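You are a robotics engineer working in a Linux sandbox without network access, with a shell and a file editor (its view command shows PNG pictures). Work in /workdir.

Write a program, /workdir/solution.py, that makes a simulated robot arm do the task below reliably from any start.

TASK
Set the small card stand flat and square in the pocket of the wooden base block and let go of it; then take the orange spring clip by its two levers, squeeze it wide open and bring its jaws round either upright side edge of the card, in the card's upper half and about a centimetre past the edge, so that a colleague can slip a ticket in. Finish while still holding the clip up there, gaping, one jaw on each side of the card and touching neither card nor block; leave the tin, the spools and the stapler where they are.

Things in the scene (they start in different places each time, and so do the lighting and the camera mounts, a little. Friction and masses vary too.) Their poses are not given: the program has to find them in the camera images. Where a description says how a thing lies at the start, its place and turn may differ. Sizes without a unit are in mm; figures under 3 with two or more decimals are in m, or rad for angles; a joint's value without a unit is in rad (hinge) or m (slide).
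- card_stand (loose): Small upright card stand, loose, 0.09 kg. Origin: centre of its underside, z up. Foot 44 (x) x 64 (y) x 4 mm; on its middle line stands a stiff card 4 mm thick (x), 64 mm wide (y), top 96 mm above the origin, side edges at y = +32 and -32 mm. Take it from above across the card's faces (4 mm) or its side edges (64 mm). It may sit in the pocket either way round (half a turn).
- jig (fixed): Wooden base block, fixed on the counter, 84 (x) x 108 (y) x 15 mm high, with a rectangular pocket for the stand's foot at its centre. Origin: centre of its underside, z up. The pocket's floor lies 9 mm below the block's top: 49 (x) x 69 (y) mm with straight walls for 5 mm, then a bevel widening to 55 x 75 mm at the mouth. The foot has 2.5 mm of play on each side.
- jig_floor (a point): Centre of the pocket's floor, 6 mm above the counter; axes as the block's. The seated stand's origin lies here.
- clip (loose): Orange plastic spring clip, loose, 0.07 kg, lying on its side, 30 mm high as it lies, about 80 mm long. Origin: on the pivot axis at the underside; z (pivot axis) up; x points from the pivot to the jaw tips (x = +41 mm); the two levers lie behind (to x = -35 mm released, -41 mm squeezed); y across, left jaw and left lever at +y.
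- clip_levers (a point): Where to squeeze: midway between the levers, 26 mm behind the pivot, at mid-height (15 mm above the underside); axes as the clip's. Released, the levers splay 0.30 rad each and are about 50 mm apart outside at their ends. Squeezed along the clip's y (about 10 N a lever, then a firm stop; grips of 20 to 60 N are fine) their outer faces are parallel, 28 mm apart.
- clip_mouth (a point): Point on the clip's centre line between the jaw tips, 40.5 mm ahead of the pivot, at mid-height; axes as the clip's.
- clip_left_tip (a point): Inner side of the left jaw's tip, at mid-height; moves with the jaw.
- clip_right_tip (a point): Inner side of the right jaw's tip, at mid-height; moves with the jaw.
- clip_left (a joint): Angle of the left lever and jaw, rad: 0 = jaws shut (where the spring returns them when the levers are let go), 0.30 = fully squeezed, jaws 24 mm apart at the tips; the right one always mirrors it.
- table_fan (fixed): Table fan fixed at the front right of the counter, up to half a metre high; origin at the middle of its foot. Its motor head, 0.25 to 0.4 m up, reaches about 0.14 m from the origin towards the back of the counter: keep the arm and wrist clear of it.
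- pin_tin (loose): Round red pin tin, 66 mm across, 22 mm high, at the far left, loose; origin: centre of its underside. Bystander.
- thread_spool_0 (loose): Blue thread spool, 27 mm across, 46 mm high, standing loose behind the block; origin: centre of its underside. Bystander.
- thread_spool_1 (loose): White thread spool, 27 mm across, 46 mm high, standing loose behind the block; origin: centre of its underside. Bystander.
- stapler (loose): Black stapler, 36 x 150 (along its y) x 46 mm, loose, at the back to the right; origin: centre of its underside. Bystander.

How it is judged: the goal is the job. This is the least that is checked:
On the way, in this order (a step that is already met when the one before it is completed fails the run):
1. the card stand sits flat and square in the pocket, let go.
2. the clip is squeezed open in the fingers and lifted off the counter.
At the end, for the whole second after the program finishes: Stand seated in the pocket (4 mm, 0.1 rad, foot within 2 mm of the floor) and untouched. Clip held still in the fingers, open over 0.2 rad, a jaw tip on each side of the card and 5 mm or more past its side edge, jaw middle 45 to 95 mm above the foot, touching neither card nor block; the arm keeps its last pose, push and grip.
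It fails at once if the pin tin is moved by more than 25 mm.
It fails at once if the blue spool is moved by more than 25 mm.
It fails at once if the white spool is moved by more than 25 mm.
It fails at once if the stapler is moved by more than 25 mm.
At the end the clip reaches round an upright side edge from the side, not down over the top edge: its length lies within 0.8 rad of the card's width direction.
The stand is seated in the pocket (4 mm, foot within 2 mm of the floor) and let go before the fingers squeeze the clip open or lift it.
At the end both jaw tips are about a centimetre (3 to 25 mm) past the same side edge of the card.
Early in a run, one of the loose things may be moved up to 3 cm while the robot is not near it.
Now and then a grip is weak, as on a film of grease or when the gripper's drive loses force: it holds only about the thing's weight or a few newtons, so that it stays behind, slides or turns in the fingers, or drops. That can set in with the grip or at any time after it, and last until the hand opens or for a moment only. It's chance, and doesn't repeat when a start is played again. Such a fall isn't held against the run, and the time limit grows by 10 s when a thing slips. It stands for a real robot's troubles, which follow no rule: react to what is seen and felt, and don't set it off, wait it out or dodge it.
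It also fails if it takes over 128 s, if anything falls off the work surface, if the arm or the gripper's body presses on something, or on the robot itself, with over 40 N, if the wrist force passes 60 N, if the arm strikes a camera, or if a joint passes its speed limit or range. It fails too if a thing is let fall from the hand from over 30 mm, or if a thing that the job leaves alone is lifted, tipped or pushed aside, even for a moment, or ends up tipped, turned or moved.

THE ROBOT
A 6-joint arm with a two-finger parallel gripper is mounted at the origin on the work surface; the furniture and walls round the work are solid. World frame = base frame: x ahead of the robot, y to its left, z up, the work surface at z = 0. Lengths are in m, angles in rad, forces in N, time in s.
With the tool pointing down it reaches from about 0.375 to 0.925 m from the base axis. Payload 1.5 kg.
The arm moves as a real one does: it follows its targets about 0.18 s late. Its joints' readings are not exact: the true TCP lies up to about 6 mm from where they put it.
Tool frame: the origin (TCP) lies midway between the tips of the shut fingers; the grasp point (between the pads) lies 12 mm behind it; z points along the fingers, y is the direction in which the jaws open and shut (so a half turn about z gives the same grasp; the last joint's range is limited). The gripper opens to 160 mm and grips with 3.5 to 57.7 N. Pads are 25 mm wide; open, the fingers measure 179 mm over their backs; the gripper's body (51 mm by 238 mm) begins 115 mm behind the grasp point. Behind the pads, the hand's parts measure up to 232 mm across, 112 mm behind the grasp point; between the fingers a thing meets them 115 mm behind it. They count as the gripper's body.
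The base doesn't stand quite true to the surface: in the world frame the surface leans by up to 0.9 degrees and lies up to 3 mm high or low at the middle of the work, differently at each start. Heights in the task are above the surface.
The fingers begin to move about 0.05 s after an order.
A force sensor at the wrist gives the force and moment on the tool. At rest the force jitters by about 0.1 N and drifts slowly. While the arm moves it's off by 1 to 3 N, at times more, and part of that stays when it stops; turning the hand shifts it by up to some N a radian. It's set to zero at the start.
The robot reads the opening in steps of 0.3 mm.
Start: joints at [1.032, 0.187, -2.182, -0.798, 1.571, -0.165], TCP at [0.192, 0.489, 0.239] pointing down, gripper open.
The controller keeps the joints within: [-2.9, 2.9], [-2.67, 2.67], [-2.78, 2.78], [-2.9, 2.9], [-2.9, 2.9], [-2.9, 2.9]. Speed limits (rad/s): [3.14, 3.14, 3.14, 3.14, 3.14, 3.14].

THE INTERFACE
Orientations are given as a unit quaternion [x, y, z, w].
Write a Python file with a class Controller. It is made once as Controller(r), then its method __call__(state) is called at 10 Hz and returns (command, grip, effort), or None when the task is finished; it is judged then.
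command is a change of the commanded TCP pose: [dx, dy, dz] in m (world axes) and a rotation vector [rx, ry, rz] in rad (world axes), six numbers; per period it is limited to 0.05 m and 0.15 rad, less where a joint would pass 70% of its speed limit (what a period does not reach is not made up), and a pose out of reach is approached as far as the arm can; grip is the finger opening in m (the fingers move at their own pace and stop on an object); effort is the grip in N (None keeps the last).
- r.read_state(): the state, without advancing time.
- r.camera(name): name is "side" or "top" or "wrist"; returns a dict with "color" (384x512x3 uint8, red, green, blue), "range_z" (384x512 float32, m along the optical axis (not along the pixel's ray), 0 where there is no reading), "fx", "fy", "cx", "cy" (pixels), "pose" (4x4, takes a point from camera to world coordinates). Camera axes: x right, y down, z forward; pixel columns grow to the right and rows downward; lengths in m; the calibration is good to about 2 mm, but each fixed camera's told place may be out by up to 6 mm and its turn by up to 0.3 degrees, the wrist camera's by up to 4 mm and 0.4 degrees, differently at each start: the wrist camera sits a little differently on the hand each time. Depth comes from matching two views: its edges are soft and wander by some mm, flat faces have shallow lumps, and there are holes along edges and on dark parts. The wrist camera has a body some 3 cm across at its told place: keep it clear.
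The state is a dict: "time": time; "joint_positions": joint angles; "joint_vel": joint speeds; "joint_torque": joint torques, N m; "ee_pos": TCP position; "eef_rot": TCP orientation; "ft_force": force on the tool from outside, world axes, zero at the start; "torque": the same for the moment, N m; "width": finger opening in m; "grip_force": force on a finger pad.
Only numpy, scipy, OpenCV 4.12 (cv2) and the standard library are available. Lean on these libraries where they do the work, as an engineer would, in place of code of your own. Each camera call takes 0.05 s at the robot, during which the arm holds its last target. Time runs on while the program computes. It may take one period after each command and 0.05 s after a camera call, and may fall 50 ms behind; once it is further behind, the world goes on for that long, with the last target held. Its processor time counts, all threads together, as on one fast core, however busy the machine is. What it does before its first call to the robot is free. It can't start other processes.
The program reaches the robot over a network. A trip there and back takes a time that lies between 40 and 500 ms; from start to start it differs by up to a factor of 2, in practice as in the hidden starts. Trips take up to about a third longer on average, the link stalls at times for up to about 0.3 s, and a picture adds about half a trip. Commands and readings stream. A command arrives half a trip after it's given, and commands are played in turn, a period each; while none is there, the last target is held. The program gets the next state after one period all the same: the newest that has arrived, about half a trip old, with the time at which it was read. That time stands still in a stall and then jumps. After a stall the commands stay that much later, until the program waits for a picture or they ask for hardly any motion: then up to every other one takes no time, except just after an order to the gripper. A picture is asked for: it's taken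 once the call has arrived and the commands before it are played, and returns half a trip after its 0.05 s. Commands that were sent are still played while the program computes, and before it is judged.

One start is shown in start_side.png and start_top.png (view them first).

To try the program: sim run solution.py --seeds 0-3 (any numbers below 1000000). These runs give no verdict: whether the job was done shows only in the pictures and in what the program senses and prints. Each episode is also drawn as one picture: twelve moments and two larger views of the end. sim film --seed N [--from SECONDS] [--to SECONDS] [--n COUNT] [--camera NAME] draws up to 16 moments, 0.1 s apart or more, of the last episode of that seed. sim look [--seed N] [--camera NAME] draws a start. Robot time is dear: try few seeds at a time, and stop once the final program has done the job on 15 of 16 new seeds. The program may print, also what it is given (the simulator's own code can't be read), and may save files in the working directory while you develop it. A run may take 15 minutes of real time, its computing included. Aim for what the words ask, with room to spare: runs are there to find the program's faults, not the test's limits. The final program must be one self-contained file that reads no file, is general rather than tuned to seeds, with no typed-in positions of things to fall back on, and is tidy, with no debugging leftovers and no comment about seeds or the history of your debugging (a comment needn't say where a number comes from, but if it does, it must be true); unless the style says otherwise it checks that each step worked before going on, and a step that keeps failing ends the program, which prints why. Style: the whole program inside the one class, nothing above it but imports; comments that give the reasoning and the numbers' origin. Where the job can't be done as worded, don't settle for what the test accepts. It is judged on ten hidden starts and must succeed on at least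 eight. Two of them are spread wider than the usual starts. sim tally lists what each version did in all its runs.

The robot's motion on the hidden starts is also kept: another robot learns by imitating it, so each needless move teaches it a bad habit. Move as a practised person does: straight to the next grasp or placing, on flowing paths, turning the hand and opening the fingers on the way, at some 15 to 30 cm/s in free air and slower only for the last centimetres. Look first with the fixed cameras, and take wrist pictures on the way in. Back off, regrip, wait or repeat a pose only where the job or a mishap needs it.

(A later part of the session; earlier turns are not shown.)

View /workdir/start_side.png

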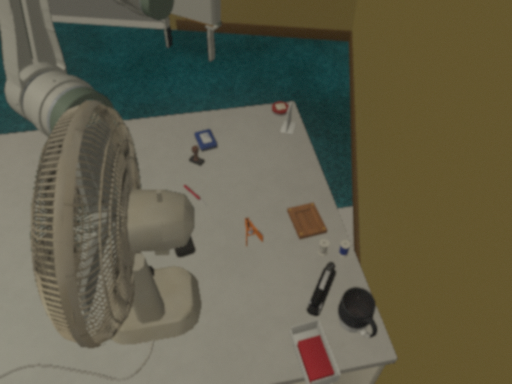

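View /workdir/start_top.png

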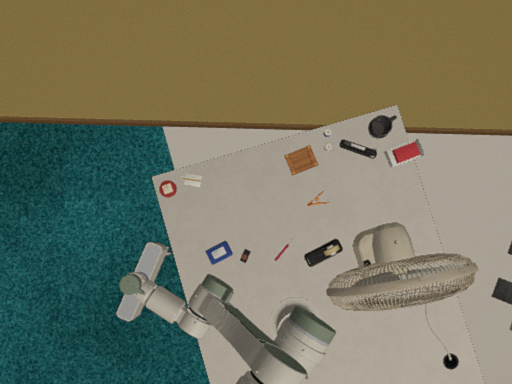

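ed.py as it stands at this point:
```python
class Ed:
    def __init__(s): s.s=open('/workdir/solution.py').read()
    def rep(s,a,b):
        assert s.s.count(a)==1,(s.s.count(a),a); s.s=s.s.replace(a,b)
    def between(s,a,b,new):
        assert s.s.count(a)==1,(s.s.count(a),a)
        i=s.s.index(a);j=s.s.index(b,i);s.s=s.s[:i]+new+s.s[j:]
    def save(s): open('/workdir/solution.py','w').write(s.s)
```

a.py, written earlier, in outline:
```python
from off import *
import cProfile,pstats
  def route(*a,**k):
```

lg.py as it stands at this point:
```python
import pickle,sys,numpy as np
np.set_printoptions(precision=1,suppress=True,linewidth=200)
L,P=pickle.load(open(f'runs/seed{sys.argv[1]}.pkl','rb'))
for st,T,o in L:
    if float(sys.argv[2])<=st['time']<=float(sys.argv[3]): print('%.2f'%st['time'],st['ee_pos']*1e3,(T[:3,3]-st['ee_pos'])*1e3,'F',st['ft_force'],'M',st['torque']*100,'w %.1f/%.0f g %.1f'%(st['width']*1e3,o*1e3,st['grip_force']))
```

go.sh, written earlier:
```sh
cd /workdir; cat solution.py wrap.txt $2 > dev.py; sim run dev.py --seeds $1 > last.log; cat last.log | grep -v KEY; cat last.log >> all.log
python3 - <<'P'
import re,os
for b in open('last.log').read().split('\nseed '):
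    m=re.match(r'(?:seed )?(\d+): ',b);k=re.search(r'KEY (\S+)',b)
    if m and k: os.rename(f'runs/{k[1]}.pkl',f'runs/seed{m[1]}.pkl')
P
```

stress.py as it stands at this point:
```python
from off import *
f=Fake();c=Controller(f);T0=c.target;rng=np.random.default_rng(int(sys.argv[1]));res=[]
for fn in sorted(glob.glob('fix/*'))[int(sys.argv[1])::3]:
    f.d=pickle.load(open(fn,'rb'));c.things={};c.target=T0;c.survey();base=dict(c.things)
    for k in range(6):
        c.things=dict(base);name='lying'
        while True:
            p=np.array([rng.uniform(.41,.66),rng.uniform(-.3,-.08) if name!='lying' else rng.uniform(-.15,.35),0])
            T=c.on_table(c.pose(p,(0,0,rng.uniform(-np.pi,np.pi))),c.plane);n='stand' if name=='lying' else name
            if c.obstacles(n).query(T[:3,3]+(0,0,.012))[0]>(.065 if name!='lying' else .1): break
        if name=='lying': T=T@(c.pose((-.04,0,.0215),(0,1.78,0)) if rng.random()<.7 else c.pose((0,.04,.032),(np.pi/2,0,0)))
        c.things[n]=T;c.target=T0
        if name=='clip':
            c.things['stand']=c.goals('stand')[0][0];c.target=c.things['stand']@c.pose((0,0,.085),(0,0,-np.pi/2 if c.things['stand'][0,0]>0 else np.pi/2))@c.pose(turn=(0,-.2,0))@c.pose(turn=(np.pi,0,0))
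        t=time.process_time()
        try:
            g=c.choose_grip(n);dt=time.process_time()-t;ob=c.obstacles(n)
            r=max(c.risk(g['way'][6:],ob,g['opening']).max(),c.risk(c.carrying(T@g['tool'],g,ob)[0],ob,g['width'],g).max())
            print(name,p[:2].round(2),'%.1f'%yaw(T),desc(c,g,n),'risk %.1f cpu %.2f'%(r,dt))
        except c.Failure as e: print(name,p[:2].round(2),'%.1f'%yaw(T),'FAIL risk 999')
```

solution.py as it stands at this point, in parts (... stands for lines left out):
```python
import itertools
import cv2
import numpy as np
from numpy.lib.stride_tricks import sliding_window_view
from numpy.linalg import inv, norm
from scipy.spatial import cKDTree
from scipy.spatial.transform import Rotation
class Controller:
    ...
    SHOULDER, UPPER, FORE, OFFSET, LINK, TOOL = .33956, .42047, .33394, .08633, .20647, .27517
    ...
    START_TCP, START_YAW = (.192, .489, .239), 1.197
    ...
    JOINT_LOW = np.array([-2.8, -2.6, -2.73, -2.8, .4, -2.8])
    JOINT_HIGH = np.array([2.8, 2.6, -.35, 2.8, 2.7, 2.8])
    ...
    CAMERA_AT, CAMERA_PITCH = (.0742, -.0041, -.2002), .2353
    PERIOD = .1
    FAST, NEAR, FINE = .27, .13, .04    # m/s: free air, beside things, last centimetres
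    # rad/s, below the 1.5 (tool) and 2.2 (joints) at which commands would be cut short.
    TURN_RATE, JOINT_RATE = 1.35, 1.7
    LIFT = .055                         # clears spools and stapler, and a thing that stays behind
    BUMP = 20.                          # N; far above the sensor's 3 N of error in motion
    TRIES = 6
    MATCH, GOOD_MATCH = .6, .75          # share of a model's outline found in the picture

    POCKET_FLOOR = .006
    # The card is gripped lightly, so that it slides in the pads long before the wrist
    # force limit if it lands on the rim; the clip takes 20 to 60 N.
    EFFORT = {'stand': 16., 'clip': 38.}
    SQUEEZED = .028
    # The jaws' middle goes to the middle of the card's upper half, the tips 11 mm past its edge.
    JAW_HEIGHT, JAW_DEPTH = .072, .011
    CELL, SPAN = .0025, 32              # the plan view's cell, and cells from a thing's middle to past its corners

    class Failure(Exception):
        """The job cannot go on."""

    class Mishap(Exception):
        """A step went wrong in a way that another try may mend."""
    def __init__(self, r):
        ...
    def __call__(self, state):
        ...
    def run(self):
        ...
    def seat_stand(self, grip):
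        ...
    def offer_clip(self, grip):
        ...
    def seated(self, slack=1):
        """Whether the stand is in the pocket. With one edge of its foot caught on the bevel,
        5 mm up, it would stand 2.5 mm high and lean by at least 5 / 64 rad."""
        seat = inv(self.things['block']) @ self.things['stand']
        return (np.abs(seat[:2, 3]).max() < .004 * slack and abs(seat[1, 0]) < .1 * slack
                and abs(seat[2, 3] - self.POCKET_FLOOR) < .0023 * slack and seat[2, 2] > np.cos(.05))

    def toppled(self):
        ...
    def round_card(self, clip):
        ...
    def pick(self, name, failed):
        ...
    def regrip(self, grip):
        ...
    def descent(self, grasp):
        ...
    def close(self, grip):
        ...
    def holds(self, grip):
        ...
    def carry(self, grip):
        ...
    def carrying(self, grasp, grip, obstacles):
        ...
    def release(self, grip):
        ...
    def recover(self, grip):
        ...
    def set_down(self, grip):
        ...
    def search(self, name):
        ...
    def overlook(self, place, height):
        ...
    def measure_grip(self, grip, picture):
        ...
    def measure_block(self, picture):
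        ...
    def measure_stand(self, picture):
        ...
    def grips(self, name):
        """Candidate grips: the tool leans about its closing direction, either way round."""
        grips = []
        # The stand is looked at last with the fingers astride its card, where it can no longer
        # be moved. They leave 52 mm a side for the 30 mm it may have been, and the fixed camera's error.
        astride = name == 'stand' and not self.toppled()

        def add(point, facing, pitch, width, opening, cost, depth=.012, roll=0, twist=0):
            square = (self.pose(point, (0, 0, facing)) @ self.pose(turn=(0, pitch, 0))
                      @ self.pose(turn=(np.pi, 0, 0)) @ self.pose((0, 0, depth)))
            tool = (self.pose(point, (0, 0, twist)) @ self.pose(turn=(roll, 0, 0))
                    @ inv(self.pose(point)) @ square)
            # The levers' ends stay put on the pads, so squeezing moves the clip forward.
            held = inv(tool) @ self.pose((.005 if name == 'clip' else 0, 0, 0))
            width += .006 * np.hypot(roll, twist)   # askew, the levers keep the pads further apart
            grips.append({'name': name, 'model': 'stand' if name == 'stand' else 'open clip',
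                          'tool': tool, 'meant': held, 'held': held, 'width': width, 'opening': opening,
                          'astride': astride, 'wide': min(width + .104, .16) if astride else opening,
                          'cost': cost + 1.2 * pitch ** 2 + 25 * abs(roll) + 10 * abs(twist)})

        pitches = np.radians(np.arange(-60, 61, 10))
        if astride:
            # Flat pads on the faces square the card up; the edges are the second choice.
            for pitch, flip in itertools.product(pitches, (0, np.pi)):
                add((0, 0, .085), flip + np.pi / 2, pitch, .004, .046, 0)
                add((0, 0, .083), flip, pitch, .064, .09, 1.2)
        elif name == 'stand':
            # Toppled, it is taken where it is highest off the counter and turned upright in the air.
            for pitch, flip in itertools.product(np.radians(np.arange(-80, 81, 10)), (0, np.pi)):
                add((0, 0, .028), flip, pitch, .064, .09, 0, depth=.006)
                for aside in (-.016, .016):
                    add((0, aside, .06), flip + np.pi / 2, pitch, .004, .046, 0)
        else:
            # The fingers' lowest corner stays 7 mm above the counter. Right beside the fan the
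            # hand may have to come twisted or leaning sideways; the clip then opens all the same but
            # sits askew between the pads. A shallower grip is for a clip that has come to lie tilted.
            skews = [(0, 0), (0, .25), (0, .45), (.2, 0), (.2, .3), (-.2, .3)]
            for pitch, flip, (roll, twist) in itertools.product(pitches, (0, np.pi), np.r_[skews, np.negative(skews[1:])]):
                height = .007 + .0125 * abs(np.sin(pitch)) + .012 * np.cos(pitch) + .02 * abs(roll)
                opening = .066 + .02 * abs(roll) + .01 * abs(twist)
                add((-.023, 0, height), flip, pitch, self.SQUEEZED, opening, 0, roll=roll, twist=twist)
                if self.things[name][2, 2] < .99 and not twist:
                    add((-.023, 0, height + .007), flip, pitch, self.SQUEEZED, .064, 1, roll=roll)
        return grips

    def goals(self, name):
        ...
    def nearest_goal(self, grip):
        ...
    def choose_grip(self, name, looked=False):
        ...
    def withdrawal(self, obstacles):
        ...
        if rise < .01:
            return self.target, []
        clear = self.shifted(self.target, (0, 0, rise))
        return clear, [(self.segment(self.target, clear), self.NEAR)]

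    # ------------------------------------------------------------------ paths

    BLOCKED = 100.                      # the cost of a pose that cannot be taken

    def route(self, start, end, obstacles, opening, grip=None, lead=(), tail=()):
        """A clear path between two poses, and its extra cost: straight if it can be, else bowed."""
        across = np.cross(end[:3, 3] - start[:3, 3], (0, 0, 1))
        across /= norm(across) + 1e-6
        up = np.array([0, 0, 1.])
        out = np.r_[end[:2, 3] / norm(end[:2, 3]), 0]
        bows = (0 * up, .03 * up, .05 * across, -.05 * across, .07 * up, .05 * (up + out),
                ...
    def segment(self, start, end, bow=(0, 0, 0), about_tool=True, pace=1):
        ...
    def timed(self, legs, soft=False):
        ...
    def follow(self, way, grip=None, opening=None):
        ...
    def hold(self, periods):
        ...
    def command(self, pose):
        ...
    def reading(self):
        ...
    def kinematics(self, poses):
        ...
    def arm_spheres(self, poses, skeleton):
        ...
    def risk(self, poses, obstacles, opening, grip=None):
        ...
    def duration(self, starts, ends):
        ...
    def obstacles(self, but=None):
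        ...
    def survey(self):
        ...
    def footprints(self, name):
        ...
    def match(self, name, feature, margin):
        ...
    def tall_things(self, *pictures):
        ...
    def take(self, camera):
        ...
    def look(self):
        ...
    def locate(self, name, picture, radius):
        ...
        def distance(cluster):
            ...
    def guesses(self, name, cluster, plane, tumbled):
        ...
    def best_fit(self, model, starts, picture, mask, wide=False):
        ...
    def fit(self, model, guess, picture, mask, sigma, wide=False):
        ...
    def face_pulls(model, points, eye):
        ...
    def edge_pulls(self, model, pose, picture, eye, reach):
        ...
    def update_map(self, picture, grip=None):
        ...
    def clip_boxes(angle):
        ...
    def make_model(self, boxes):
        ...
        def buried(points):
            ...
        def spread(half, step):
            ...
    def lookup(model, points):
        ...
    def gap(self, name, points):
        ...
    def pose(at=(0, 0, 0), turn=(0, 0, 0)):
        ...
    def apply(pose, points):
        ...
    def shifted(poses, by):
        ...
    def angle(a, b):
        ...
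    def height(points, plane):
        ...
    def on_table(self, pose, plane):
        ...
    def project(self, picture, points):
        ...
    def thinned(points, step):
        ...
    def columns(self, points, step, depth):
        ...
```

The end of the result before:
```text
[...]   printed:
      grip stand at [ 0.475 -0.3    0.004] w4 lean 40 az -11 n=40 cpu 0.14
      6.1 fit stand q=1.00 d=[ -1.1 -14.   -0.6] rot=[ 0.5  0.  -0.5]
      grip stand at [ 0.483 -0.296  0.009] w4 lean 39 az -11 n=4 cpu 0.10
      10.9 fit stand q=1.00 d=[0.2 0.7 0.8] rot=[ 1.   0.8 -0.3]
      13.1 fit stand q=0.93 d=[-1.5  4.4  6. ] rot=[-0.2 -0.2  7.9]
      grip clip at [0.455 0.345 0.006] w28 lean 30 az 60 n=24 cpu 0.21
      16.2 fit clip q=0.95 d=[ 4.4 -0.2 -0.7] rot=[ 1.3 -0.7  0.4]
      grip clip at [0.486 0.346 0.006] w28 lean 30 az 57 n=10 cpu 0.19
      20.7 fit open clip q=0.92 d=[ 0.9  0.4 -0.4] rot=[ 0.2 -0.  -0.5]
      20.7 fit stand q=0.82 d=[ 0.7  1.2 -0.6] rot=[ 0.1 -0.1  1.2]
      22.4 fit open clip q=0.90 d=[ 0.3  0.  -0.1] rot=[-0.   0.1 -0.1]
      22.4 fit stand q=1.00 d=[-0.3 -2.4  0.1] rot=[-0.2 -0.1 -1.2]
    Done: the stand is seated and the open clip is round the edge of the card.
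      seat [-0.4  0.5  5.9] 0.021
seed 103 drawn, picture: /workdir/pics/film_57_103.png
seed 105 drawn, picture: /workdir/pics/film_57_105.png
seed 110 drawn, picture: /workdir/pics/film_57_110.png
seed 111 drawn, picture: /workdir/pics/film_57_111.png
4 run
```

```bash
cd /workdir && export OMP_NUM_THREADS=1; sed -i "s/name='lying'$/name=('clip','clip','stand')[k%3]/; s/rng.uniform(-.3,-.08)/rng.uniform(-.34,-.1)/; s/rng.uniform(.41,.66)/rng.uniform(.39,.68)/" stress.py; nproc; (for i in 0 1 2; do python3 stress.py $i > st$i.log & done; wait); cat st?.log | wc -l; cat st?.log | awk '{for(i=1;i<=NF;i++) if($i=="risk" && $(i+1)>4) print}'; cat st?.log | awk '$NF>1 && $NF<99' | wc -l
```

```text
1
186
clip [ 0.42 -0.34] -1.1 w31 lean 50 az  -38 roll 0.00 w+ 0.45 risk 7.9 cpu 0.25
clip [ 0.44 -0.32] -2.7 w28 lean 50 az   27 roll 0.01 w+ 0.00 risk 4.7 cpu 0.81
clip [ 0.45 -0.32] 2.1 w30 lean 41 az  -32 roll 0.19 w+ 0.36 risk 5.2 cpu 0.34
3
```

```bash
cd /workdir && cat > e.py <<'E'
from ed import Ed
e=Ed()
e.rep("""    BLOCKED = 100.                      # the cost of a pose that cannot be taken

""","")
e.rep("""    TRIES = 6
    MATCH, GOOD_MATCH = .6, .75          #""","""    TRIES = 6                           # for each thing; a try takes some 8 s of the 128 s allowed
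    BLOCKED = 100.                      # the cost of a pose that cannot be taken
    MATCH, GOOD_MATCH = .6, .75         #""")
e.rep("""    POCKET_FLOOR = .006
""","""    POCKET_FLOOR = .006                 # given, above the counter
""")
e.rep("""    SQUEEZED = .028
""","""    SQUEEZED = .028                     # given, over the levers
""")
e.rep("""        5 mm up, it would stand 2.5 mm high and lean by at least 5 / 64 rad.\"\"\"""","""        5 mm up, it would lean by at least 5 / 64 rad; with both it would stand 5 mm high.\"\"\"""")
e.rep("< .0023 * slack","< .003 * slack")
e.rep("""            skews = [(0, 0), (0, .25), (0, .45), (.2, 0), (.2, .3), (-.2, .3)]
            for pitch, flip, (roll, twist) in itertools.product(pitches, (0, np.pi), np.r_[skews, np.negative(skews[1:])]):""","""            skews = np.array([(0, .25), (0, .45), (.2, 0), (.2, .3), (-.2, .3)])
            for pitch, flip, (roll, twist) in itertools.product(pitches, (0, np.pi), [(0, 0), *skews, *-skews]):""")
e.rep("""        # The stand is looked at last with the fingers astride its card, where it can no longer
        # be moved. They leave 52 mm a side for the 30 mm it may have been, and the fixed camera's error.""","""        # The stand may be moved until the hand is near, so it is measured with the fingers already
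        # astride its card. They leave some 50 mm a side: 30 for that, the rest for the fixed camera.""")
e.rep("""    CELL, SPAN = .0025, 32              # the plan view's cell, and cells from a thing's middle to past its corners""","""    # The plan view's cell, and the cells from a thing's middle to past its corners.
    CELL, SPAN = .0025, 32""")
e.save()
E
python3 e.py; awk 'length>118{print FILENAME": "FNR": "length}' solution.py; python3 -m pyflakes solution.py 2>&1 | head; grep -n -i "seed\|debug\|TODO" solution.py; sed -n 24,250p solution.py
```

```text
    """

    # Arm: shoulder height, upper arm, forearm, the wrist's sideways offset, wrist
    # link, wrist centre to TCP; fitted to logged joint angles and TCP readings.
    SHOULDER, UPPER, FORE, OFFSET, LINK, TOOL = .33956, .42047, .33394, .08633, .20647, .27517
    # The given start pose. Commands add to it, not to the first reading, which sags.
    START_TCP, START_YAW = (.192, .489, .239), 1.197
    # The given joint limits less a margin; joint 5 also keeps off its singularity at 0.
    JOINT_LOW = np.array([-2.8, -2.6, -2.73, -2.8, .4, -2.8])
    JOINT_HIGH = np.array([2.8, 2.6, -.35, 2.8, 2.7, 2.8])
    # The wrist camera's told place and pitch in the tool frame, read with the arm at rest.
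    CAMERA_AT, CAMERA_PITCH = (.0742, -.0041, -.2002), .2353

    PERIOD = .1
    FAST, NEAR, FINE = .27, .13, .04    # m/s: free air, beside things, last centimetres
    # rad/s, below the 1.5 (tool) and 2.2 (joints) at which commands would be cut short.
    TURN_RATE, JOINT_RATE = 1.35, 1.7
    LIFT = .055                         # clears spools and stapler, and a thing that stays behind
    BUMP = 20.                          # N; far above the sensor's 3 N of error in motion
    TRIES = 6                           # for each thing; a try takes some 8 s of the 128 s allowed
    BLOCKED = 100.                      # the cost of a pose that cannot be taken
    MATCH, GOOD_MATCH = .6, .75         # share of a model's outline found in the picture

    POCKET_FLOOR = .006                 # given, above the counter
    # The card is gripped lightly, so that it slides in the pads long before the wrist
    # force limit if it lands on the rim; the clip takes 20 to 60 N.
    EFFORT = {'stand': 16., 'clip': 38.}
    SQUEEZED = .028                     # given, over the levers
    # The jaws' middle goes to the middle of the card's upper half, the tips 11 mm past its edge.
    JAW_HEIGHT, JAW_DEPTH = .072, .011
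    # The plan view's cell, and the cells from a thing's middle to past its corners.
    CELL, SPAN = .0025, 32

    class Failure(Exception):
        """The job cannot go on."""

    class Mishap(Exception):
        """A step went wrong in a way that another try may mend."""

    def __init__(self, r):
        cv2.setNumThreads(1)
        self.r = r
        self.mount = (self.pose(self.CAMERA_AT, (0, -self.CAMERA_PITCH, 0))
                      @ self.pose(turn=(0, 0, np.pi / 2)))
        self.models = {
            'block': self.make_model([((0, 0, .0075), (.042, .054, .0075), 0)]),
            'stand': self.make_model([((0, 0, .002), (.022, .032, .002), 0),
                                      ((0, 0, .05), (.002, .032, .046), 0)]),
            'clip': self.make_model(self.clip_boxes(0)),
            'open clip': self.make_model(self.clip_boxes(.31))}
        self.prints = {name: self.footprints(name) for name in ('block', 'stand', 'clip')}
        self.target = (self.pose(self.START_TCP, (0, 0, self.START_YAW))
                       @ self.pose(turn=(np.pi, 0, 0)))
        self.opening, self.effort = .16, self.EFFORT['stand']
        self.things = {}                # last known pose of block, stand and clip
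        self.grip = None                # how the thing in the fingers is held, if there is one
        self.placed = False             # whether the stand has been seen to sit in the pocket
        self.state = None
        self.job = self.run()

    def __call__(self, state):
        self.state = state
        try:
            return next(self.job, None)
        except self.Failure as why:
            print(f'Stopped: {why}')
            return None

    # ------------------------------------------------------------------ the job

    def run(self):
        self.survey()
        tries, name = {'stand': 0, 'clip': 0}, 'stand'
        while tries[name] < self.TRIES:
            try:
                failed = self.grip
                if failed:
                    yield from self.recover(failed)
                name = 'clip' if self.placed else 'stand'
                grip = yield from self.pick(name, failed)
                yield from self.carry(grip)
                if name == 'stand' and self.toppled():
                    yield from self.recover(grip)   # now upright, it is set down to be taken properly
                    tries[name] += 1
                elif name == 'stand':
                    yield from self.seat_stand(grip)
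                else:
                    yield from self.offer_clip(grip)
                    print('Done: the stand is seated and the open clip is round the edge of the card.')
                    return
            except self.Mishap as what:
                print(f'{self.state["time"]:.1f} s: {what}')
                tries[name] += 1
        raise self.Failure(f'{self.TRIES} tries with the {name} went wrong')

    def seat_stand(self, grip):
        # One picture holds both the foot and the block under it.
        picture = self.look()
        self.measure_grip(grip, picture)
        if not self.measure_block(picture):
            raise self.Mishap('the block cannot be made out under the stand')
        self.update_map(picture, grip)
        seat = self.nearest_goal(grip)
        over = self.shifted(seat, (0, 0, .016))     # the foot 7 mm above the rim
        yield from self.follow(self.timed([(self.segment(self.target, over), .06),
                                           (self.segment(over, seat), self.FINE)]))
        yield from self.hold(2)                     # the arm is about two periods late
        yield from self.release(grip)

        picture = self.look()
        self.measure_block(picture)
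        if not self.locate('stand', picture, .05):
            yield from self.search('stand')
        self.placed = self.seated()
        if not self.placed:
            raise self.Mishap('the stand does not sit flat in the pocket')

    def offer_clip(self, grip):
        """Look from just short of the edge, slide in, and look again to check."""
        for _ in range(5):
            picture = self.look()
            if self.state['width'] > grip['width'] + .003 and self.round_card(picture['tool'] @ grip['held']):
                # The grip has given and the jaws have shut on the card, which now bears the clip.
                yield from self.release(grip)
                yield from self.close(grip)
                picture = self.look()
            moved = self.measure_grip(grip, picture)
            self.measure_stand(picture)
            self.placed = self.seated(slack=2)      # from here only part of it is in view
            if not self.placed:
                raise self.Mishap('the stand has come out of the pocket')
            if self.round_card(picture['tool'] @ grip['held']):
                if moved < .003:                    # else it may still be creeping in the fingers
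                    return
                continue
            goal = self.nearest_goal(grip)
            clip = goal @ grip['held']
            short = (self.target @ grip['held'])[:3, 3] - clip[:3, 3]
            lined_up = self.shifted(goal, .6 * (short @ clip[:3, 0]) * clip[:3, 0])
            yield from self.follow(self.timed([(self.segment(self.target, lined_up), .06),
                                               (self.segment(lined_up, goal), .05)]), grip)
            yield from self.hold(2)
        raise self.Mishap('the jaws would not stay lined up with the card')

    def seated(self, slack=1):
        """Whether the stand is in the pocket. With one edge of its foot caught on the bevel,
        5 mm up, it would lean by at least 5 / 64 rad; with both it would stand 5 mm high."""
        seat = inv(self.things['block']) @ self.things['stand']
        return (np.abs(seat[:2, 3]).max() < .004 * slack and abs(seat[1, 0]) < .1 * slack
                and abs(seat[2, 3] - self.POCKET_FLOOR) < .003 * slack and seat[2, 2] > np.cos(.05))

    def toppled(self):
        return self.things['stand'][2, 2] < .7

    def round_card(self, clip):
        """Whether the open clip at this pose is well inside what the task allows."""
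        clip = inv(self.things['stand']) @ clip
        tips = self.apply(clip, np.array([[.039, .012, .015], [.039, -.012, .015]]))
        depth = .032 + np.sign(clip[1, 0]) * tips[:, 1]
        return (np.all((depth > .007) & (depth < .016)) and tips[0, 0] * tips[1, 0] < 0
                and abs(tips[:, 0].mean()) < .003 and abs(tips[:, 2].mean() - self.JAW_HEIGHT) < .012
                and abs(clip[1, 0]) > np.cos(.25) and abs(clip[2, 2]) > np.cos(.2))

    # ------------------------------------------------------------------ handling

    def pick(self, name, failed):
        """Come close, look, correct and close. Returns the grip."""
        grip = self.regrip(failed) if failed and failed['name'] == name else None
        if not grip:
            grip = self.choose_grip(name)
            yield from self.follow(grip['way'], opening=grip['wide'])
            picture = self.look()
            if not self.locate(name, picture, .07):
                yield from self.search(name)
                raise self.Mishap(f'the {name} was not where it had been seen')
            self.update_map(picture)
            grip = self.choose_grip(name, looked=True)
        # Fingers that are already astride the thing stay as wide as they are until they are centred.
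        yield from self.follow(grip['way'], opening=None if grip['astride'] else grip['opening'])
        yield from self.hold(1)
        yield from self.close(grip)
        return grip

    def regrip(self, grip):
        """The grip that failed, once more, if the thing has just been seen between or below the fingers."""
        grasp = self.things[grip['name']] @ grip['tool']
        aside, above = norm(self.target[:2, 3] - grasp[:2, 3]), self.target[2, 3] - grasp[2, 3]
        if self.angle(grasp, self.target) > .2 or aside > (.04 if above > .035 else .012):
            return None
        way = self.descent(grasp) if above > .035 else self.timed([(self.segment(self.target, grasp), .06)])
        if self.risk(way, self.obstacles(grip['name']), grip['opening']).max() > self.BLOCKED:
            return None
        return dict(grip, held=grip['meant'], way=way)

    def descent(self, grasp):
        """The way down to a grasp. The hand is centred while its fingertips are still above the thing."""
        entry = self.shifted(grasp, (0, 0, .015) - .018 * grasp[:3, 2])
        return self.timed([(self.segment(self.target, entry), self.NEAR), (self.segment(entry, grasp), .08)])

    def close(self, grip):
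        self.grip, self.opening, self.effort = grip, 0., self.EFFORT[grip['name']]
        stopped = 0
        for _ in range(25):                         # the slowest link, a stall and the fingers' travel
            yield from self.hold(1)
            if self.holds(grip):
                return
            stopped += self.state['grip_force'] > 1 or self.state['width'] < .002
            if stopped > 6:                         # longer than a stall, in which the state stands still
                break
        raise self.Mishap(f'the fingers closed to {self.state["width"] * 1e3:.0f} mm on the {grip["name"]},'
                          f' with {self.state["grip_force"]:.0f} N')

    def holds(self, grip):
        """Whether the fingers press, about as hard as ordered, on something of the right width."""
        return (abs(self.state['width'] - grip['width']) < .003
                and self.state['grip_force'] > .55 * self.effort)

    def carry(self, grip):
        """Lift the thing and bring it to where it is measured against its goal."""
        yield from self.follow(self.carrying(self.target, grip, self.obstacles(grip['name']))[0], grip)

    def carrying(self, grasp, grip, obstacles):
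        """The way from a grasp to the measuring station, and its extra cost: straight up,
        across at the lifted height, and for the stand down again only over the block."""
        up, station = self.shifted(grasp, (0, 0, self.LIFT)), grip['station']
        over = self.shifted(station, (0, 0, .015 if grip['name'] == 'stand' else 0))
        return self.route(up, over, obstacles, grip['width'], grip, lead=[(self.segment(grasp, up), self.NEAR)],
```

```bash
cd /workdir && sed -i "s/grip\['opening'\]).max() > self.BLOCKED/grip['opening']).max() >= self.BLOCKED/" solution.py && cat > weak.txt <<'E'

B2 = Controller
class Controller(B2):
    weak = None; n = 0
    def __call__(s, st):
        c = B2.__call__(s, st)
        if c is None: return c
        if s.weak is None and s.grip and s.grip['name'] == 'clip' and s.holds(s.grip):
            s.n += 1
            d = norm((s.target @ s.grip['held'])[:3, 3] - s.goals('clip')[0][:, :3, 3], axis=1).min()
            if (s.n > 18 if s.things['block'][1, 3] > MODE else d < .002): s.weak = True; print('  WEAK', st['time'])
        if s.weak and c[1] > .01: s.weak = False
        return (c[0], c[1], 4.5 if s.weak else c[2])
E
sed 's/MODE/9/' weak.txt > w1.txt; sed 's/MODE/-9/' weak.txt > w2.txt; bash go.sh 104 w1.txt | grep -v "fit block"; bash go.sh 107 w2.txt | grep -v "fit block"
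```

```text
seed 104: ran (33.22 s, 0.92 s of it while the program computed)
  peaks (forces smoothed over 0.04 s; joint_speed as a share of its limit): {'wrist_N': 20.25, 'joint_speed': 0.38}
  printed:
      grip stand at [ 0.56  -0.148 -0.007] w4 lean 10 az 98 n=36 cpu 0.17
      5.7 fit stand q=0.92 d=[ 0.9 -3.6 -0.6] rot=[-0.2 -0.3 -2.4]
      grip stand at [ 0.57  -0.15   0.002] w4 lean 10 az 98 n=4 cpu 0.12
      10.0 fit stand q=1.00 d=[-0.8  0.7  0.9] rot=[ 0.2 -0.1 -0.2]
      12.3 fit stand q=1.00 d=[ 2.2 -2.3  0.4] rot=[-0.   0.1  1.2]
      grip clip at [0.598 0.242 0.005] w28 lean 31 az 7 n=25 cpu 0.28
      15.8 fit clip q=0.92 d=[ 6.4 -0.4 -0.4] rot=[ 0.3 -0.9 -3.1]
      grip clip at [0.6   0.218 0.005] w28 lean 30 az 8 n=10 cpu 0.21
      20.2 fit open clip q=0.93 d=[ 1.5 -0.7 -0.5] rot=[-0.1  0.2  0. ]
      20.2 fit stand q=1.00 d=[ 1.5 -0.8 -0.5] rot=[-0.1 -0.7 -0.4]
      WEAK 20.9
      23.3 fit open clip q=0.41 d=[-17.2   0.  -17.4] rot=[-1.   0.2  0. ]
      23.3 fit open clip q=0.41 d=[-17.6  -1.4 -17.6] rot=[-0.9  1.2 -6. ]
      23.3 fit open clip q=0.39 d=[-16.9  -1.9 -10.3] rot=[ 3.4 -3.4 -6.7]
      23.3 fit open clip q=0.39 d=[-16.8  -1.2 -16.8] rot=[-4.5 -1.7 -6.3]
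      23.3 fit open clip q=0.32 d=[-12.6  -4.3 -14.2] rot=[8.7 2.1 2.9]
      23.3 fit open clip q=0.45 d=[-13.   -0.6 -13.6] rot=[-10.3  -8.2   4.8]
      23.3 fit open clip q=0.26 d=[-14.1  -0.9 -10.8] rot=[-0.4 -5.5 -1.6]
      23.3 fit open clip q=0.37 d=[-11.    2.1 -14.5] rot=[-3.8 -2.6 -8.9]
    23.3 s: the clip has shifted in the fingers
      26.9 fit clip q=0.89 d=[ 7.7  0.9 -0.4] rot=[-0.  -0.8  0.8]
      29.8 fit open clip q=0.88 d=[ 0.6 -0.4 -0.1] rot=[-0.   0.3  0.5]
      29.8 fit stand q=1.00 d=[-0.9  0.2 -0.1] rot=[ 0.   0.3 -0.7]
      31.7 fit open clip q=0.90 d=[ 0.2  0.  -0. ] rot=[-0.   0.1 -0. ]
      31.7 fit stand q=1.00 d=[ 0.  -0.3 -0.4] rot=[-0.3  0.1  0.6]
    Done: the stand is seated and the open clip is round the edge of the card.
      seat [-0.4 -0.7  5.9] 0.001
seed 104 drawn, picture: /workdir/pics/film_58_104.png
1 run
seed 107: ran (27.95 s, 0.77 s of it while the program computed)
  peaks (forces smoothed over 0.04 s; joint_speed as a share of its limit): {'wrist_N': 6.29, 'joint_speed': 0.41}
  printed:
      grip stand at [ 0.432  0.352 -0.005] w4 lean 0 az 66 n=20 cpu 0.14
      3.8 fit stand q=0.95 d=[ 0.9 -9.  -0.9] rot=[-0.4 -0.2 -2.5]
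      grip stand at [0.439 0.359 0.003] w4 lean 0 az 12 n=4 cpu 0.13
      8.4 fit stand q=0.92 d=[0.2 1.3 0.9] rot=[ 0.   0.2 -0.1]
      10.5 fit stand q=0.89 d=[1.7 2.6 1. ] rot=[ 0.3 -0.1  2.9]
      grip clip at [ 0.505 -0.265  0.005] w28 lean 40 az 23 n=20 cpu 0.23
      13.3 fit clip q=0.75 d=[ 6.7 -0.7 -1.7] rot=[-1.7 -0.6 -0.6]
      13.3 fit clip q=0.73 d=[ 1.7 -0.9 -1.7] rot=[-2.  -0.6 -0.7]
      13.3 fit clip q=0.74 d=[11.7 -0.7 -1.7] rot=[-1.7 -0.5 -0.6]
      13.3 fit clip q=0.27 d=[-3.2  3.1 -3.2] rot=[-0.6 -1.4 -6.9]
      grip clip at [ 0.511 -0.258  0.004] w28 lean 40 az 22 n=9 cpu 0.23
      WEAK 16.9167
      17.9 fit open clip q=0.57 d=[ -5.1   0.7 -13.7] rot=[-0.8  0.1  0. ]
      17.9 fit open clip q=0.47 d=[ -3.1   0.1 -13.6] rot=[-2.3 -3.9 -3.6]
      17.9 fit open clip q=0.58 d=[ -9.2   3.5 -12.4] rot=[ 1.4  3.1 -1.7]
      17.9 fit open clip q=0.58 d=[ -3.5  -0.2 -10.4] rot=[-0.9 -2.8 -6. ]
      17.9 fit open clip q=0.49 d=[ -5.3  -1.4 -11.9] rot=[-0.2 -3.4 -1.5]
      17.9 fit open clip q=0.49 d=[ -5.3  -3.9 -12.1] rot=[-3.2 -2.  -3. ]
      17.9 fit open clip q=0.47 d=[ -7.7  -1.5 -11.3] rot=[-4.2 -3.9 -7.1]
      17.9 fit open clip q=0.57 d=[ -7.9   1.  -12. ] rot=[  0.2   0.4 -11.1]
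    17.9 s: the clip has shifted in the fingers
      21.5 fit clip q=0.73 d=[ 8.2  1.  -1.3] rot=[-1.3 -0.1  2.4]
      21.5 fit clip q=0.73 d=[ 3.3  1.  -1.3] rot=[-1.2 -0.1  2.4]
      21.5 fit clip q=0.73 d=[12.9  0.8 -1.2] rot=[-1.8  0.   2.2]
      21.5 fit clip q=0.43 d=[-6.3  3.6 -2.6] rot=[-0.7 -1.4 -3.5]
      24.8 fit open clip q=0.81 d=[ 0.7  0.7 -0.5] rot=[-0.   1.1 -0.4]
      24.8 fit stand q=1.00 d=[-0.9 -0.3 -0.6] rot=[-0.2  0.2 -0.8]
      26.5 fit open clip q=0.80 d=[-0.8 -0.   0.2] rot=[-0.2  1.1 -0.1]
      26.5 fit stand q=1.00 d=[-0.2 -0.7 -0.1] rot=[-0.1  0.2 -0.4]
    Done: the stand is seated and the open clip is round the edge of the card.
      seat [1.9 0.1 6. ] 0.012
seed 107 drawn, picture: /workdir/pics/film_59_107.png
1 run
```

```bash
cd /workdir && python3 lg.py 104 20.5 27 | cut -c1-150;  python3 lg.py 107 17 21.6 | cut -c1-150; sim film --seed 104 --from 21 --to 27 --n 16 --camera wrist | tail -1
```

```text
20.50 [537.2 172.   81.4] [ -6.8 -14.5   0.5] F [ 0.1  0.2 -0.7] M [ 67.5 -25.9   0.8] w 26.4/0 g 38.0
20.59 [537.1 172.1  81.2] [ -8.5 -19.    0.6] F [-0.  -0.1 -0.8] M [ 66.5 -26.2  -0.1] w 26.4/0 g 38.0
20.70 [537.  172.1  81.1] [-10.1 -23.3   0.7] F [-0.2 -0.2 -0.7] M [ 66.2 -26.   -0.9] w 26.4/0 g 38.0
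20.80 [536.8 171.9  80.9] [-11.6 -27.6   0.8] F [ 0.1 -0.1 -1. ] M [ 65.1 -26.2   0.7] w 26.4/0 g 38.0
20.90 [535.4 171.1  80.3] [-11.5 -30.    1.4] F [-0.3  0.  -1.3] M [ 71.7 -24.6  -0.8] w 26.4/0 g 38.0
21.00 [533.8 167.4  80.4] [-10.3 -27.4   1.3] F [ 0.4 -0.1 -1.1] M [ 67.1 -27.6   0.9] w 26.4/0 g 38.0
21.10 [532.1 162.7  81. ] [ -8.6 -22.7   0.7] F [-0.  -0.4  0.2] M [ 65.8 -25.9   0.4] w 26.4/0 g 38.0
21.20 [530.3 157.8  81.3] [ -6.9 -17.8   0.4] F [-0.4 -0.3 -1.1] M [ 64.6 -27.1  -0.3] w 26.4/0 g 38.0
21.24 [529.6 155.9  81.4] [ -6.1 -15.8   0.3] F [ 0.1 -0.1 -0.9] M [ 64.3 -26.6  -0.8] w 26.4/66 g 38.0
22.18 [523.2 139.8  81.1] [0.3 0.2 0.5] F [-0.3 -0.4 -1.1] M [ 62.2 -26.2   0.1] w 44.7/66 g 4.5
22.27 [523.2 139.8  81.1] [0.3 0.2 0.5] F [ 0.1 -0.3 -1.1] M [ 63.9 -25.9  -0.9] w 44.7/66 g 4.5
22.38 [523.2 139.8  81.2] [0.3 0.3 0.5] F [-0.2 -0.3 -0.7] M [ 63.  -26.5  -0.1] w 44.7/0 g 4.5
22.46 [523.2 139.8  81.2] [0.2 0.3 0.5] F [-0.3  0.  -1. ] M [ 63.5 -25.8  -0.9] w 44.7/0 g 4.5
22.57 [523.2 139.7  81.2] [0.7 1.5 0.4] F [-0.  -0.8 -1.1] M [ 58.6 -26.    0.4] w 26.1/0 g 26.2
24.18 [526.1 138.8  83.8] [-0.9  5.7 -2. ] F [-0.3 -0.4  8.3] M [-44.8  16.2   0.7] w 24.3/0 g 38.1
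24.28 [526.2 138.8  83.8] [ 1.7 12.4 -2. ] F [-0.3 -0.8  8.4] M [-45.8  15.6  -0.3] w 24.3/0 g 38.1
24.39 [526.2 138.8  83.8] [ 4.3 21.9 -3.1] F [-0.3 -0.6  8.4] M [-45.5  17.5   0.2] w 24.3/0 g 38.1
24.49 [526.1 138.8  83.8] [ 5.1 33.5 -7.1] F [-0.3 -0.7  8.6] M [-46.1  17.   -0.3] w 24.3/0 g 38.1
24.59 [526.1 138.8  83.8] [  3.2  45.1 -14. ] F [-0.5 -0.9  8.2] M [-46.6  16.8   1.3] w 24.3/0 g 38.1
24.69 [526.2 138.8  83.8] [  0.1  54.5 -21.2] F [-0.3 -0.8  8.3] M [-44.9  17.3  -1.1] w 24.3/0 g 38.1
24.79 [526.6 139.6  83.9] [ -2.4  58.8 -25.8] F [-0.2 -1.2  6.4] M [-26.3  15.3  -0.2] w 24.3/0 g 38.0
24.89 [527.9 142.7  84. ] [ -4.6  57.4 -27.6] F [-1.2 -0.9  6.6] M [-37.   23.3  -4.1] w 24.3/0 g 38.1
24.99 [530.3 148.8  83.9] [ -7.   51.3 -29.1] F [-1.  -0.8  7.5] M [-42.4  26.3  -2.5] w 24.3/0 g 38.1
25.08 [533.  156.8  83. ] [ -9.7  43.3 -33.5] F [ 0.1 -1.8  7.7] M [-48.8   6.7   5. ] w 24.3/0 g 38.1
25.19 [535.9 168.3  80.1] [-12.6  31.8 -37.7] F [ 3.  -1.4  7.9] M [-66.9 -44.4  31.7] w 24.3/0 g 38.1
25.29 [535.9 180.2  75. ] [-12.5  19.9 -39.5] F [4.  0.5 9.4] M [-38.  -61.3  40.9] w 24.3/0 g 38.1
25.39 [530.  189.3  66.7] [ -6.7  10.7 -38.2] F [0.3 1.8 4.9] M [ 14.8 -26.1  10.9] w 24.3/0 g 38.1
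25.48 [525.8 194.6  60.8] [ -2.5   5.5 -37.6] F [ 0.6  3.  -0.1] M [ 73.8 -19.3  -3.7] w 26.4/0 g 13.4
25.58 [522.9 197.1  56.8] [  0.4   3.  -35.3] F [-0.  -0.4 -0.8] M [ 46.8 -22.4   2.9] w 26.6/0 g 12.7
25.69 [523.6 198.8  54.7] [ -0.3   1.3 -33.2] F [-0.2  0.6  0.7] M [ 51.1 -17.9  -1.3] w 26.6/0 g 12.7
25.79 [524.2 199.6  50.7] [ -0.9   0.5 -29.2] F [-0.4  0.8  0.7] M [ 49.9 -20.   -0.6] w 26.6/0 g 12.7
25.89 [524.  199.7  44.1] [ -0.7   0.4 -22.6] F [0.4 0.4 0.4] M [ 51.6 -20.2  -0.7] w 26.6/66 g 12.7
25.99 [523.8 199.8  37. ] [ -0.5   0.3 -15.5] F [ 0.3 -0.2  0.6] M [ 52.1 -20.8   0. ] w 26.6/66 g 12.7
26.09 [524.7 200.2  31.3] [-1.3 -0.1 -9.9] F [-4.2  1.5 15.9] M [-79.1 139.1 -55.2] w 26.9/66 g 12.7
26.18 [526.5 200.6  28.1] [-3.5 -1.7 -7.2] F [-2.1  2.2 19.3] M [-117.1  124.   -42.2] w 27.4/66 g 12.8
17.02 [ 570.2 -176.2   78.6] [35.5 59.5  4.4] F [ 0.3  0.9 -1.2] M [-54.9 -79.8  -2.1] w 26.6/0 g 38.0
17.12 [ 576.5 -165.7   79.1] [29.9 50.2  4. ] F [ 0.2 -0.2  1.2] M [-65.2 -73.3   0.4] w 26.6/0 g 38.0
17.23 [ 583.  -155.1   79.8] [23.  37.4  4.9] F [-0.2  0.4  0.5] M [-76.9 -64.6  -1.6] w 26.6/0 g 38.0
18.67 [ 606.2 -115.8   82.8] [-1.6 -8.9  5.7] F [-0.2  0.5 -1.1] M [-93.5 -24.   -0.6] w 45.4/0 g 4.5
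18.77 [ 606.2 -115.8   82.7] [ -4.5 -23.3  11.5] F [-0.3  0.4 -0.7] M [-93.2 -23.7   0.6] w 45.4/0 g 4.5
18.87 [ 606.2 -115.8   82.6] [ -8.5 -43.5  15.8] F [-0.   0.2 -0.7] M [-93.  -23.2   0.6] w 45.4/0 g 4.5
18.97 [ 606.1 -115.7   82.6] [-13.1 -66.7  16.2] F [-0.2  0.4 -0.8] M [-93.3 -24.2   1.3] w 45.4/0 g 4.5
19.07 [ 606.1 -115.8   82.6] [-17.8 -89.8  11.6] F [-0.1  0.5 -0.7] M [-91.6 -24.8  -1.1] w 45.4/0 g 4.5
19.17 [ 604.7 -117.    82.7] [ -20.8 -110.4    2.5] F [-0.5  0.5 -1.5] M [-91.5 -24.2  -1. ] w 45.4/0 g 4.5
19.27 [ 603.3 -122.4   85.5] [ -22.9 -123.   -11.2] F [ 0.4  0.9 -1. ] M [-89.6 -23.6  -3.2] w 45.4/0 g 4.5
19.38 [ 602.  -135.6   91.5] [ -24.1 -122.2  -27.2] F [ 1.6  2.2 -0.4] M [-86.7 -24.4  -5. ] w 45.4/0 g 4.5
19.46 [ 599.9 -150.9   95.8] [ -23.3 -112.8  -37.1] F [1.6 2.3 0.5] M [-86.4 -23.   -2.8] w 45.4/0 g 4.5
19.57 [ 596.3 -174.5   98.9] [-19.9 -91.  -42.1] F [-0.9  1.1  1.5] M [-87.5 -21.9  -3.7] w 45.4/0 g 4.5
19.67 [ 591.8 -197.5   96.3] [-15.5 -68.  -41.3] F [-0.6  1.   0.4] M [-91.3 -19.4  -0.5] w 45.4/0 g 4.5
19.77 [ 586.9 -219.4   88.9] [-10.6 -46.1 -39.2] F [-0.8  0.3  0.9] M [-95.4 -17.9   0.1] w 45.4/0 g 4.5
19.87 [ 582.3 -238.1   78.4] [ -6.  -27.4 -35.7] F [-0.2  0.  -0.9] M [-99.2 -18.8  -0.9] w 45.4/0 g 4.5
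19.97 [ 578.4 -251.5   67.6] [ -2.1 -13.9 -31.9] F [-0.5 -0.5 -1.2] M [-107.5  -20.9    0.5] w 45.4/0 g 4.5
20.07 [ 576.3 -259.7   60. ] [ -0.   -5.7 -31.2] F [-0.9 -0.5 -0.7] M [-92.6 -22.   -1.9] w 46.2/0 g 4.5
20.17 [ 576.1 -262.8   57.4] [  0.2  -2.7 -33.9] F [0.1 0.1 0.3] M [-82.9 -23.   -5.4] w 46.7/0 g 4.5
20.27 [ 576.7 -264.5   55.7] [ -0.3  -1.  -34. ] F [-0.2  0.4  1.4] M [-79.4 -12.9   1. ] w 46.7/0 g 4.5
20.37 [ 577.2 -265.4   52.2] [ -0.9  -0.1 -30.5] F [-0.1  0.1  1.4] M [-78.3 -17.3   0.3] w 47.2/0 g 4.5
20.48 [ 577.2 -265.8   45.3] [ -0.9   0.3 -23.6] F [-0.5  0.4 -0.3] M [-81.9 -19.5  -2.6] w 46.9/0 g 4.5
20.57 [ 576.4 -265.6   37.8] [ -0.1   0.1 -16.1] F [-0.7  0.3  0.1] M [-83.3 -20.2  -0.9] w 46.9/66 g 4.5
20.68 [ 575.9 -265.3   30.5] [ 0.4 -0.2 -8.8] F [-0.3  0.3 -0.4] M [-83.3 -18.9  -1.5] w 46.7/66 g 4.5
20.77 [ 575.7 -265.3   25.3] [ 0.6 -0.2 -3.6] F [-0.2 -0.1 -0.2] M [-84.5 -19.7   0.2] w 46.7/66 g 4.5
20.87 [ 575.6 -265.3   22.2] [ 0.6 -0.4 -1.2] F [-0.6 -0.  -0.1] M [-86.3 -17.9   1.4] w 46.7/66 g 4.5
picture: /workdir/pics/part_4_104.png
```

View /workdir/pics/part_4_104.png

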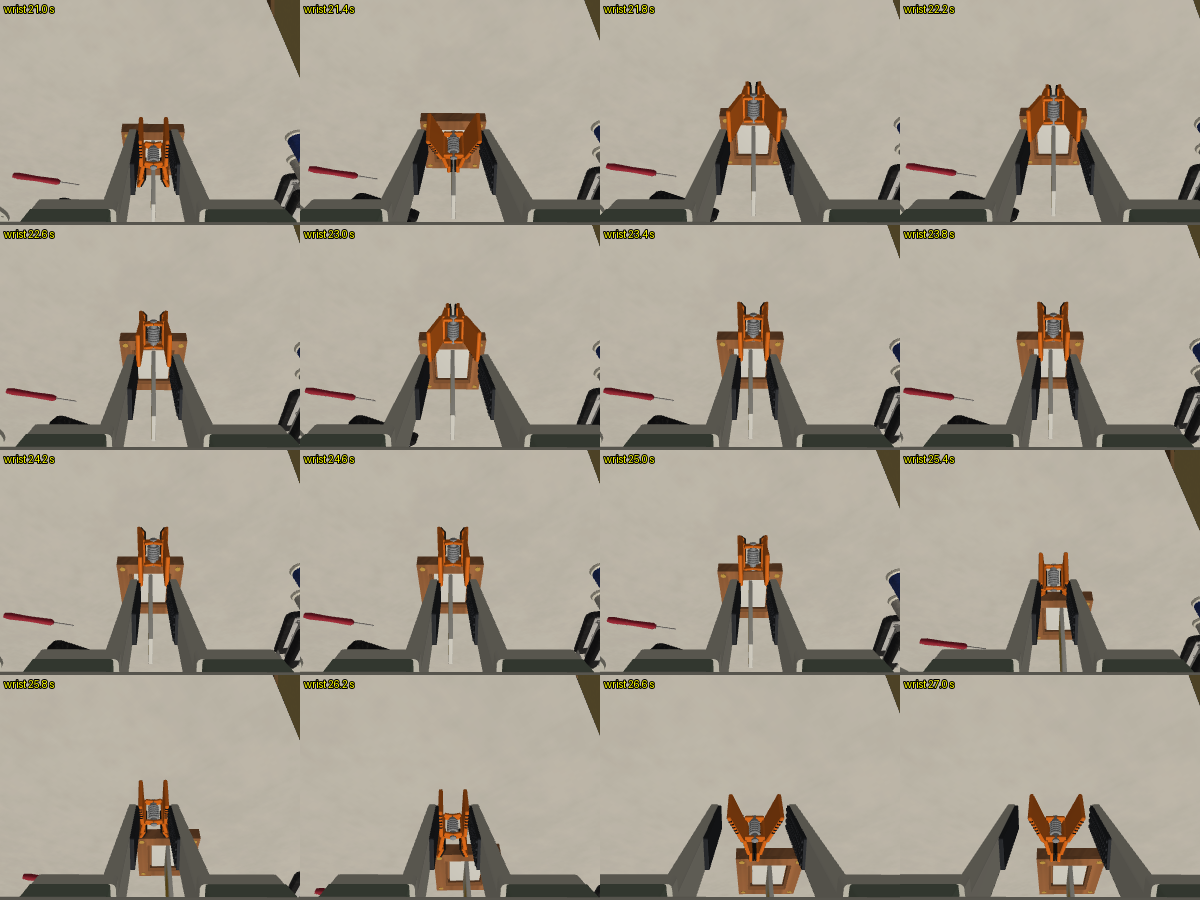

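```bash
cd /workdir && cat > e.py <<'E'
from ed import Ed
e=Ed()
e.rep("""and self.round_card(picture['tool'] @ grip['held']):
                # The grip has given and the jaws have shut on the card, which now bears the clip.
""","""and self.bites_card(grip, picture):
                # The grip has given. Pulling away would tip the stand, but the card now bears the clip.
""")
e.rep("""    def seated(self, slack=1):""",'''    def bites_card(self, grip, picture):
        """Whether the clip is seen level, with its jaws shut on the card."""
        clip, quality = self.fit(self.models['clip'], picture['tool'] @ grip['held'], picture,
                                 picture['valid'] & picture['warm'] & (picture['height'] > .018),
                                 [.01] * 3 + [.1] * 3)
        jaws = self.apply(clip, np.array([.036, 0, .015]))
        return quality > self.MATCH and clip[2, 2] > np.cos(.2) and self.gap('stand', jaws) < .004

    def seated(self, slack=1):''')
e.save()
E
python3 e.py; sed 's/else d < .002)/else s.late(d))/' w1.txt > w3.txt; cat >> w3.txt <<'E'
    m = 0
    def late(s, d):
        s.m += d < .0005
        return s.m >= 3
E
bash go.sh 104 w3.txt | grep -v "fit block" | tail -22;  python3 lg.py 104 20.5 27 | cut -c1-150
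```

```text
      10.1 fit stand q=0.98 d=[ 1.  -0.7  0.8] rot=[-0.2 -0.  -0.3]
      12.3 fit stand q=1.00 d=[ 2.3 -1.1  1. ] rot=[0.  0.1 1.2]
      grip clip at [0.598 0.242 0.005] w28 lean 31 az 7 n=25 cpu 0.24
      15.7 fit clip q=0.94 d=[ 6.7 -0.5 -0.6] rot=[ 0.4 -0.9 -3.1]
      grip clip at [0.6   0.218 0.005] w28 lean 30 az 8 n=10 cpu 0.20
      20.1 fit open clip q=0.94 d=[ 1.2 -0.8 -0.5] rot=[-0.   0.3  0. ]
      20.1 fit stand q=0.97 d=[ 0.8 -0.1 -0.4] rot=[ 0.3 -0.6  1.1]
      WEAK 21.15
      22.0 fit clip q=0.62 d=[-11.7  -0.1  -5.3] rot=[-0.3  5.3 -0.3]
    23.5 s: the fingers closed to 1 mm on the clip, with 0 N
      25.2 fit clip q=1.00 d=[ 3.7  1.3 -0.2] rot=[-0.1 -1.2  3.7]
      grip clip at [0.538 0.19  0.006] w28 lean 29 az 71 n=8 cpu 0.25
      26.9 fit clip q=0.95 d=[ 6.7  0.4 -0.7] rot=[-0.5 -0.9  3.5]
      grip clip at [0.537 0.19  0.006] w28 lean 29 az 71 n=10 cpu 0.24
      30.7 fit open clip q=0.92 d=[ 0.9 -0.7 -0.4] rot=[-0.1  0.5  0.2]
      30.7 fit stand q=0.96 d=[-0.1  0.2 -0.1] rot=[ 0.1  0.3 -1.3]
      32.6 fit open clip q=0.93 d=[-0.1  0.  -0.2] rot=[0.  0.  0.1]
      32.6 fit stand q=1.00 d=[-0.2 -0.8 -0.4] rot=[-0.5  0.   0.3]
    Done: the stand is seated and the open clip is round the edge of the card.
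      seat [-0.2 -0.4  6.1] 0.005
seed 104 drawn, picture: /workdir/pics/film_60_104.png
1 run
20.55 [536.9 172.2  81.2] [-10.  -18.6   0.3] F [ 0.  -0.1 -0.8] M [ 67.  -25.5   0.3] w 26.4/0 g 38.0
20.65 [536.8 172.2  81.1] [-11.5 -23.1   0.4] F [ 0.2  0.1 -0.8] M [ 65.4 -26.9   0.1] w 26.4/0 g 38.0
20.75 [536.7 172.   81. ] [-13.  -27.3   0.5] F [ 0.5  0.3 -1. ] M [ 66.6 -28.4   0.4] w 26.4/0 g 38.0
20.85 [535.1 170.9  80.3] [-12.7 -29.6   1.1] F [ 0.4  1.2 -1.4] M [ 70.4 -26.4  -2.2] w 26.4/0 g 38.0
20.95 [532.9 167.8  80.3] [-10.9 -27.6   1.2] F [-0.2 -0.  -1.6] M [ 68.9 -26.   -1.6] w 26.4/0 g 38.0
21.05 [530.7 163.3  80.7] [ -8.7 -23.1   0.8] F [ 0.3  0.3 -0.7] M [ 67.8 -25.9  -0.3] w 26.4/0 g 38.0
21.15 [528.6 158.5  80.9] [ -6.6 -18.4   0.5] F [ 0.  -0.3 -0.2] M [ 65.2 -25.3  -1.1] w 26.4/0 g 38.0
21.24 [527.  154.3  81. ] [ -5.  -14.1   0.4] F [-0.  -0.1 -0.9] M [ 66.7 -25.8  -0.5] w 26.4/66 g 38.0
22.07 [521.7 140.   80.9] [0.3 0.2 0.5] F [-0.3 -0.4 -0.8] M [ 63.  -23.3  -0.9] w 44.7/66 g 4.5
22.18 [521.8 140.   80.9] [0.2 0.2 0.5] F [-0.2 -0.2 -1.1] M [ 67.3 -24.4  -0.5] w 44.9/66 g 4.5
22.27 [521.8 139.9  81. ] [0.2 0.2 0.4] F [ 0.1 -0.4 -1.1] M [ 62.  -21.9  -0.7] w 44.9/0 g 4.5
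22.38 [521.8 140.   81. ] [0.2 0.2 0.4] F [-0.1 -0.2 -0.8] M [ 65.4 -25.2  -0.6] w 44.9/0 g 4.5
22.46 [521.8 140.   81. ] [0.2 0.2 0.5] F [-0.   0.3 -1.7] M [ 83.9 -45.4   6.1] w 27.9/0 g 9.0
22.57 [521.7 139.9  81. ] [0.3 0.3 0.5] F [ 0.   0.  -1.2] M [ 67.3 -25.4  -1. ] w 39.4/0 g 4.6
22.68 [521.9 139.8  81.1] [0.1 0.3 0.3] F [ 0.5 -0.1 -0.1] M [ 56.6 -22.2   0.5] w 58.5/0 g 0.0
22.77 [521.8 139.8  81.1] [0.2 0.4 0.3] F [-0.1 -0.3  0.1] M [ 55.3 -20.8  -0. ] w 64.8/0 g 0.0
22.88 [521.9 139.8  81.2] [0.1 0.4 0.3] F [ 0.  -0.2 -0.1] M [ 56.3 -22.   -0.8] w 51.7/0 g 0.0
22.98 [521.9 139.8  81.1] [0.1 0.3 0.3] F [ 0.1 -0.1 -0.1] M [ 57.2 -21.7  -1.5] w 32.4/0 g 0.0
23.06 [521.9 139.9  81.2] [0.1 0.3 0.3] F [-0.  -0.1 -0.1] M [ 56.  -19.3   0.1] w 15.6/0 g 0.0
23.18 [521.8 139.8  81.1] [0.1 0.3 0.3] F [-0.  -0.3 -0.2] M [ 56.6 -21.2   0.9] w 1.5/0 g 0.0
23.27 [521.9 139.8  81.2] [0.1 0.3 0.3] F [0.  0.  0.1] M [ 57.5 -21.5   0.4] w 0.5/0 g 0.0
23.38 [521.9 139.8  81.1] [0.1 0.4 0.3] F [-0.2 -0.2 -0.2] M [ 55.8 -20.5  -0.9] w 0.5/0 g 0.0
23.47 [521.8 139.8  81.1] [0.2 0.4 0.3] F [ 0.1  0.1 -0. ] M [ 58.2 -22.6  -0.8] w 0.5/66 g 0.0
24.28 [521.9 139.8  81.2] [0.1 0.4 0.3] F [-0.1 -0.2 -0.1] M [ 56.  -22.1   0.6] w 0.5/66 g 0.0
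24.39 [521.8 139.8  81.1] [0.1 0.4 0.3] F [-0.1 -0.1 -0.1] M [ 56.2 -20.6   0.7] w 0.5/66 g 0.0
24.49 [521.9 139.9  81.1] [1.  2.9 0.5] F [-0.1 -0.2  0.1] M [ 55.7 -21.2   0.3] w 0.5/66 g 0.0
25.48 [521.9 139.9  81.2] [ 3.4 10.6  0.9] F [ 0.1 -0.  -0.4] M [ 56.5 -21.4  -0.2] w 66.0/66 g 0.0
25.58 [521.8 139.8  81.1] [ 8.5 26.   1.8] F [ 0.  -0.1 -0.2] M [ 57.5 -20.3  -0.6] w 66.0/66 g 0.0
25.69 [521.9 139.8  81.2] [15.1 46.5  3. ] F [ 0.3 -0.1 -0.3] M [ 57.3 -20.3  -1.4] w 66.0/66 g 0.0
25.79 [521.8 139.9  81.1] [21.8 67.   4.3] F [-0.1 -0.2 -0.3] M [ 56.9 -21.2  -0.6] w 66.0/66 g 0.0
25.89 [521.8 139.8  81.1] [26.8 82.4  5.2] F [ 0.1 -0.2  0. ] M [ 56.2 -21.   -1. ] w 66.0/66 g 0.0
25.99 [521.9 139.9  81.2] [29.2 90.1  5.6] F [-0.3 -0.4 -0.2] M [ 56.3 -19.5  -0.3] w 66.0/66 g 0.0
26.09 [523.1 142.4  81.7] [28.9 90.1  5.2] F [-0.3 -1.1  0.4] M [ 51.2 -19.4  -0.3] w 66.0/66 g 0.0
26.18 [525.5 149.7  82.1] [26.1 81.5  2.2] F [-0.3 -1.5 -0.9] M [ 49.3 -18.7  -1. ] w 66.0/66 g 0.0
```

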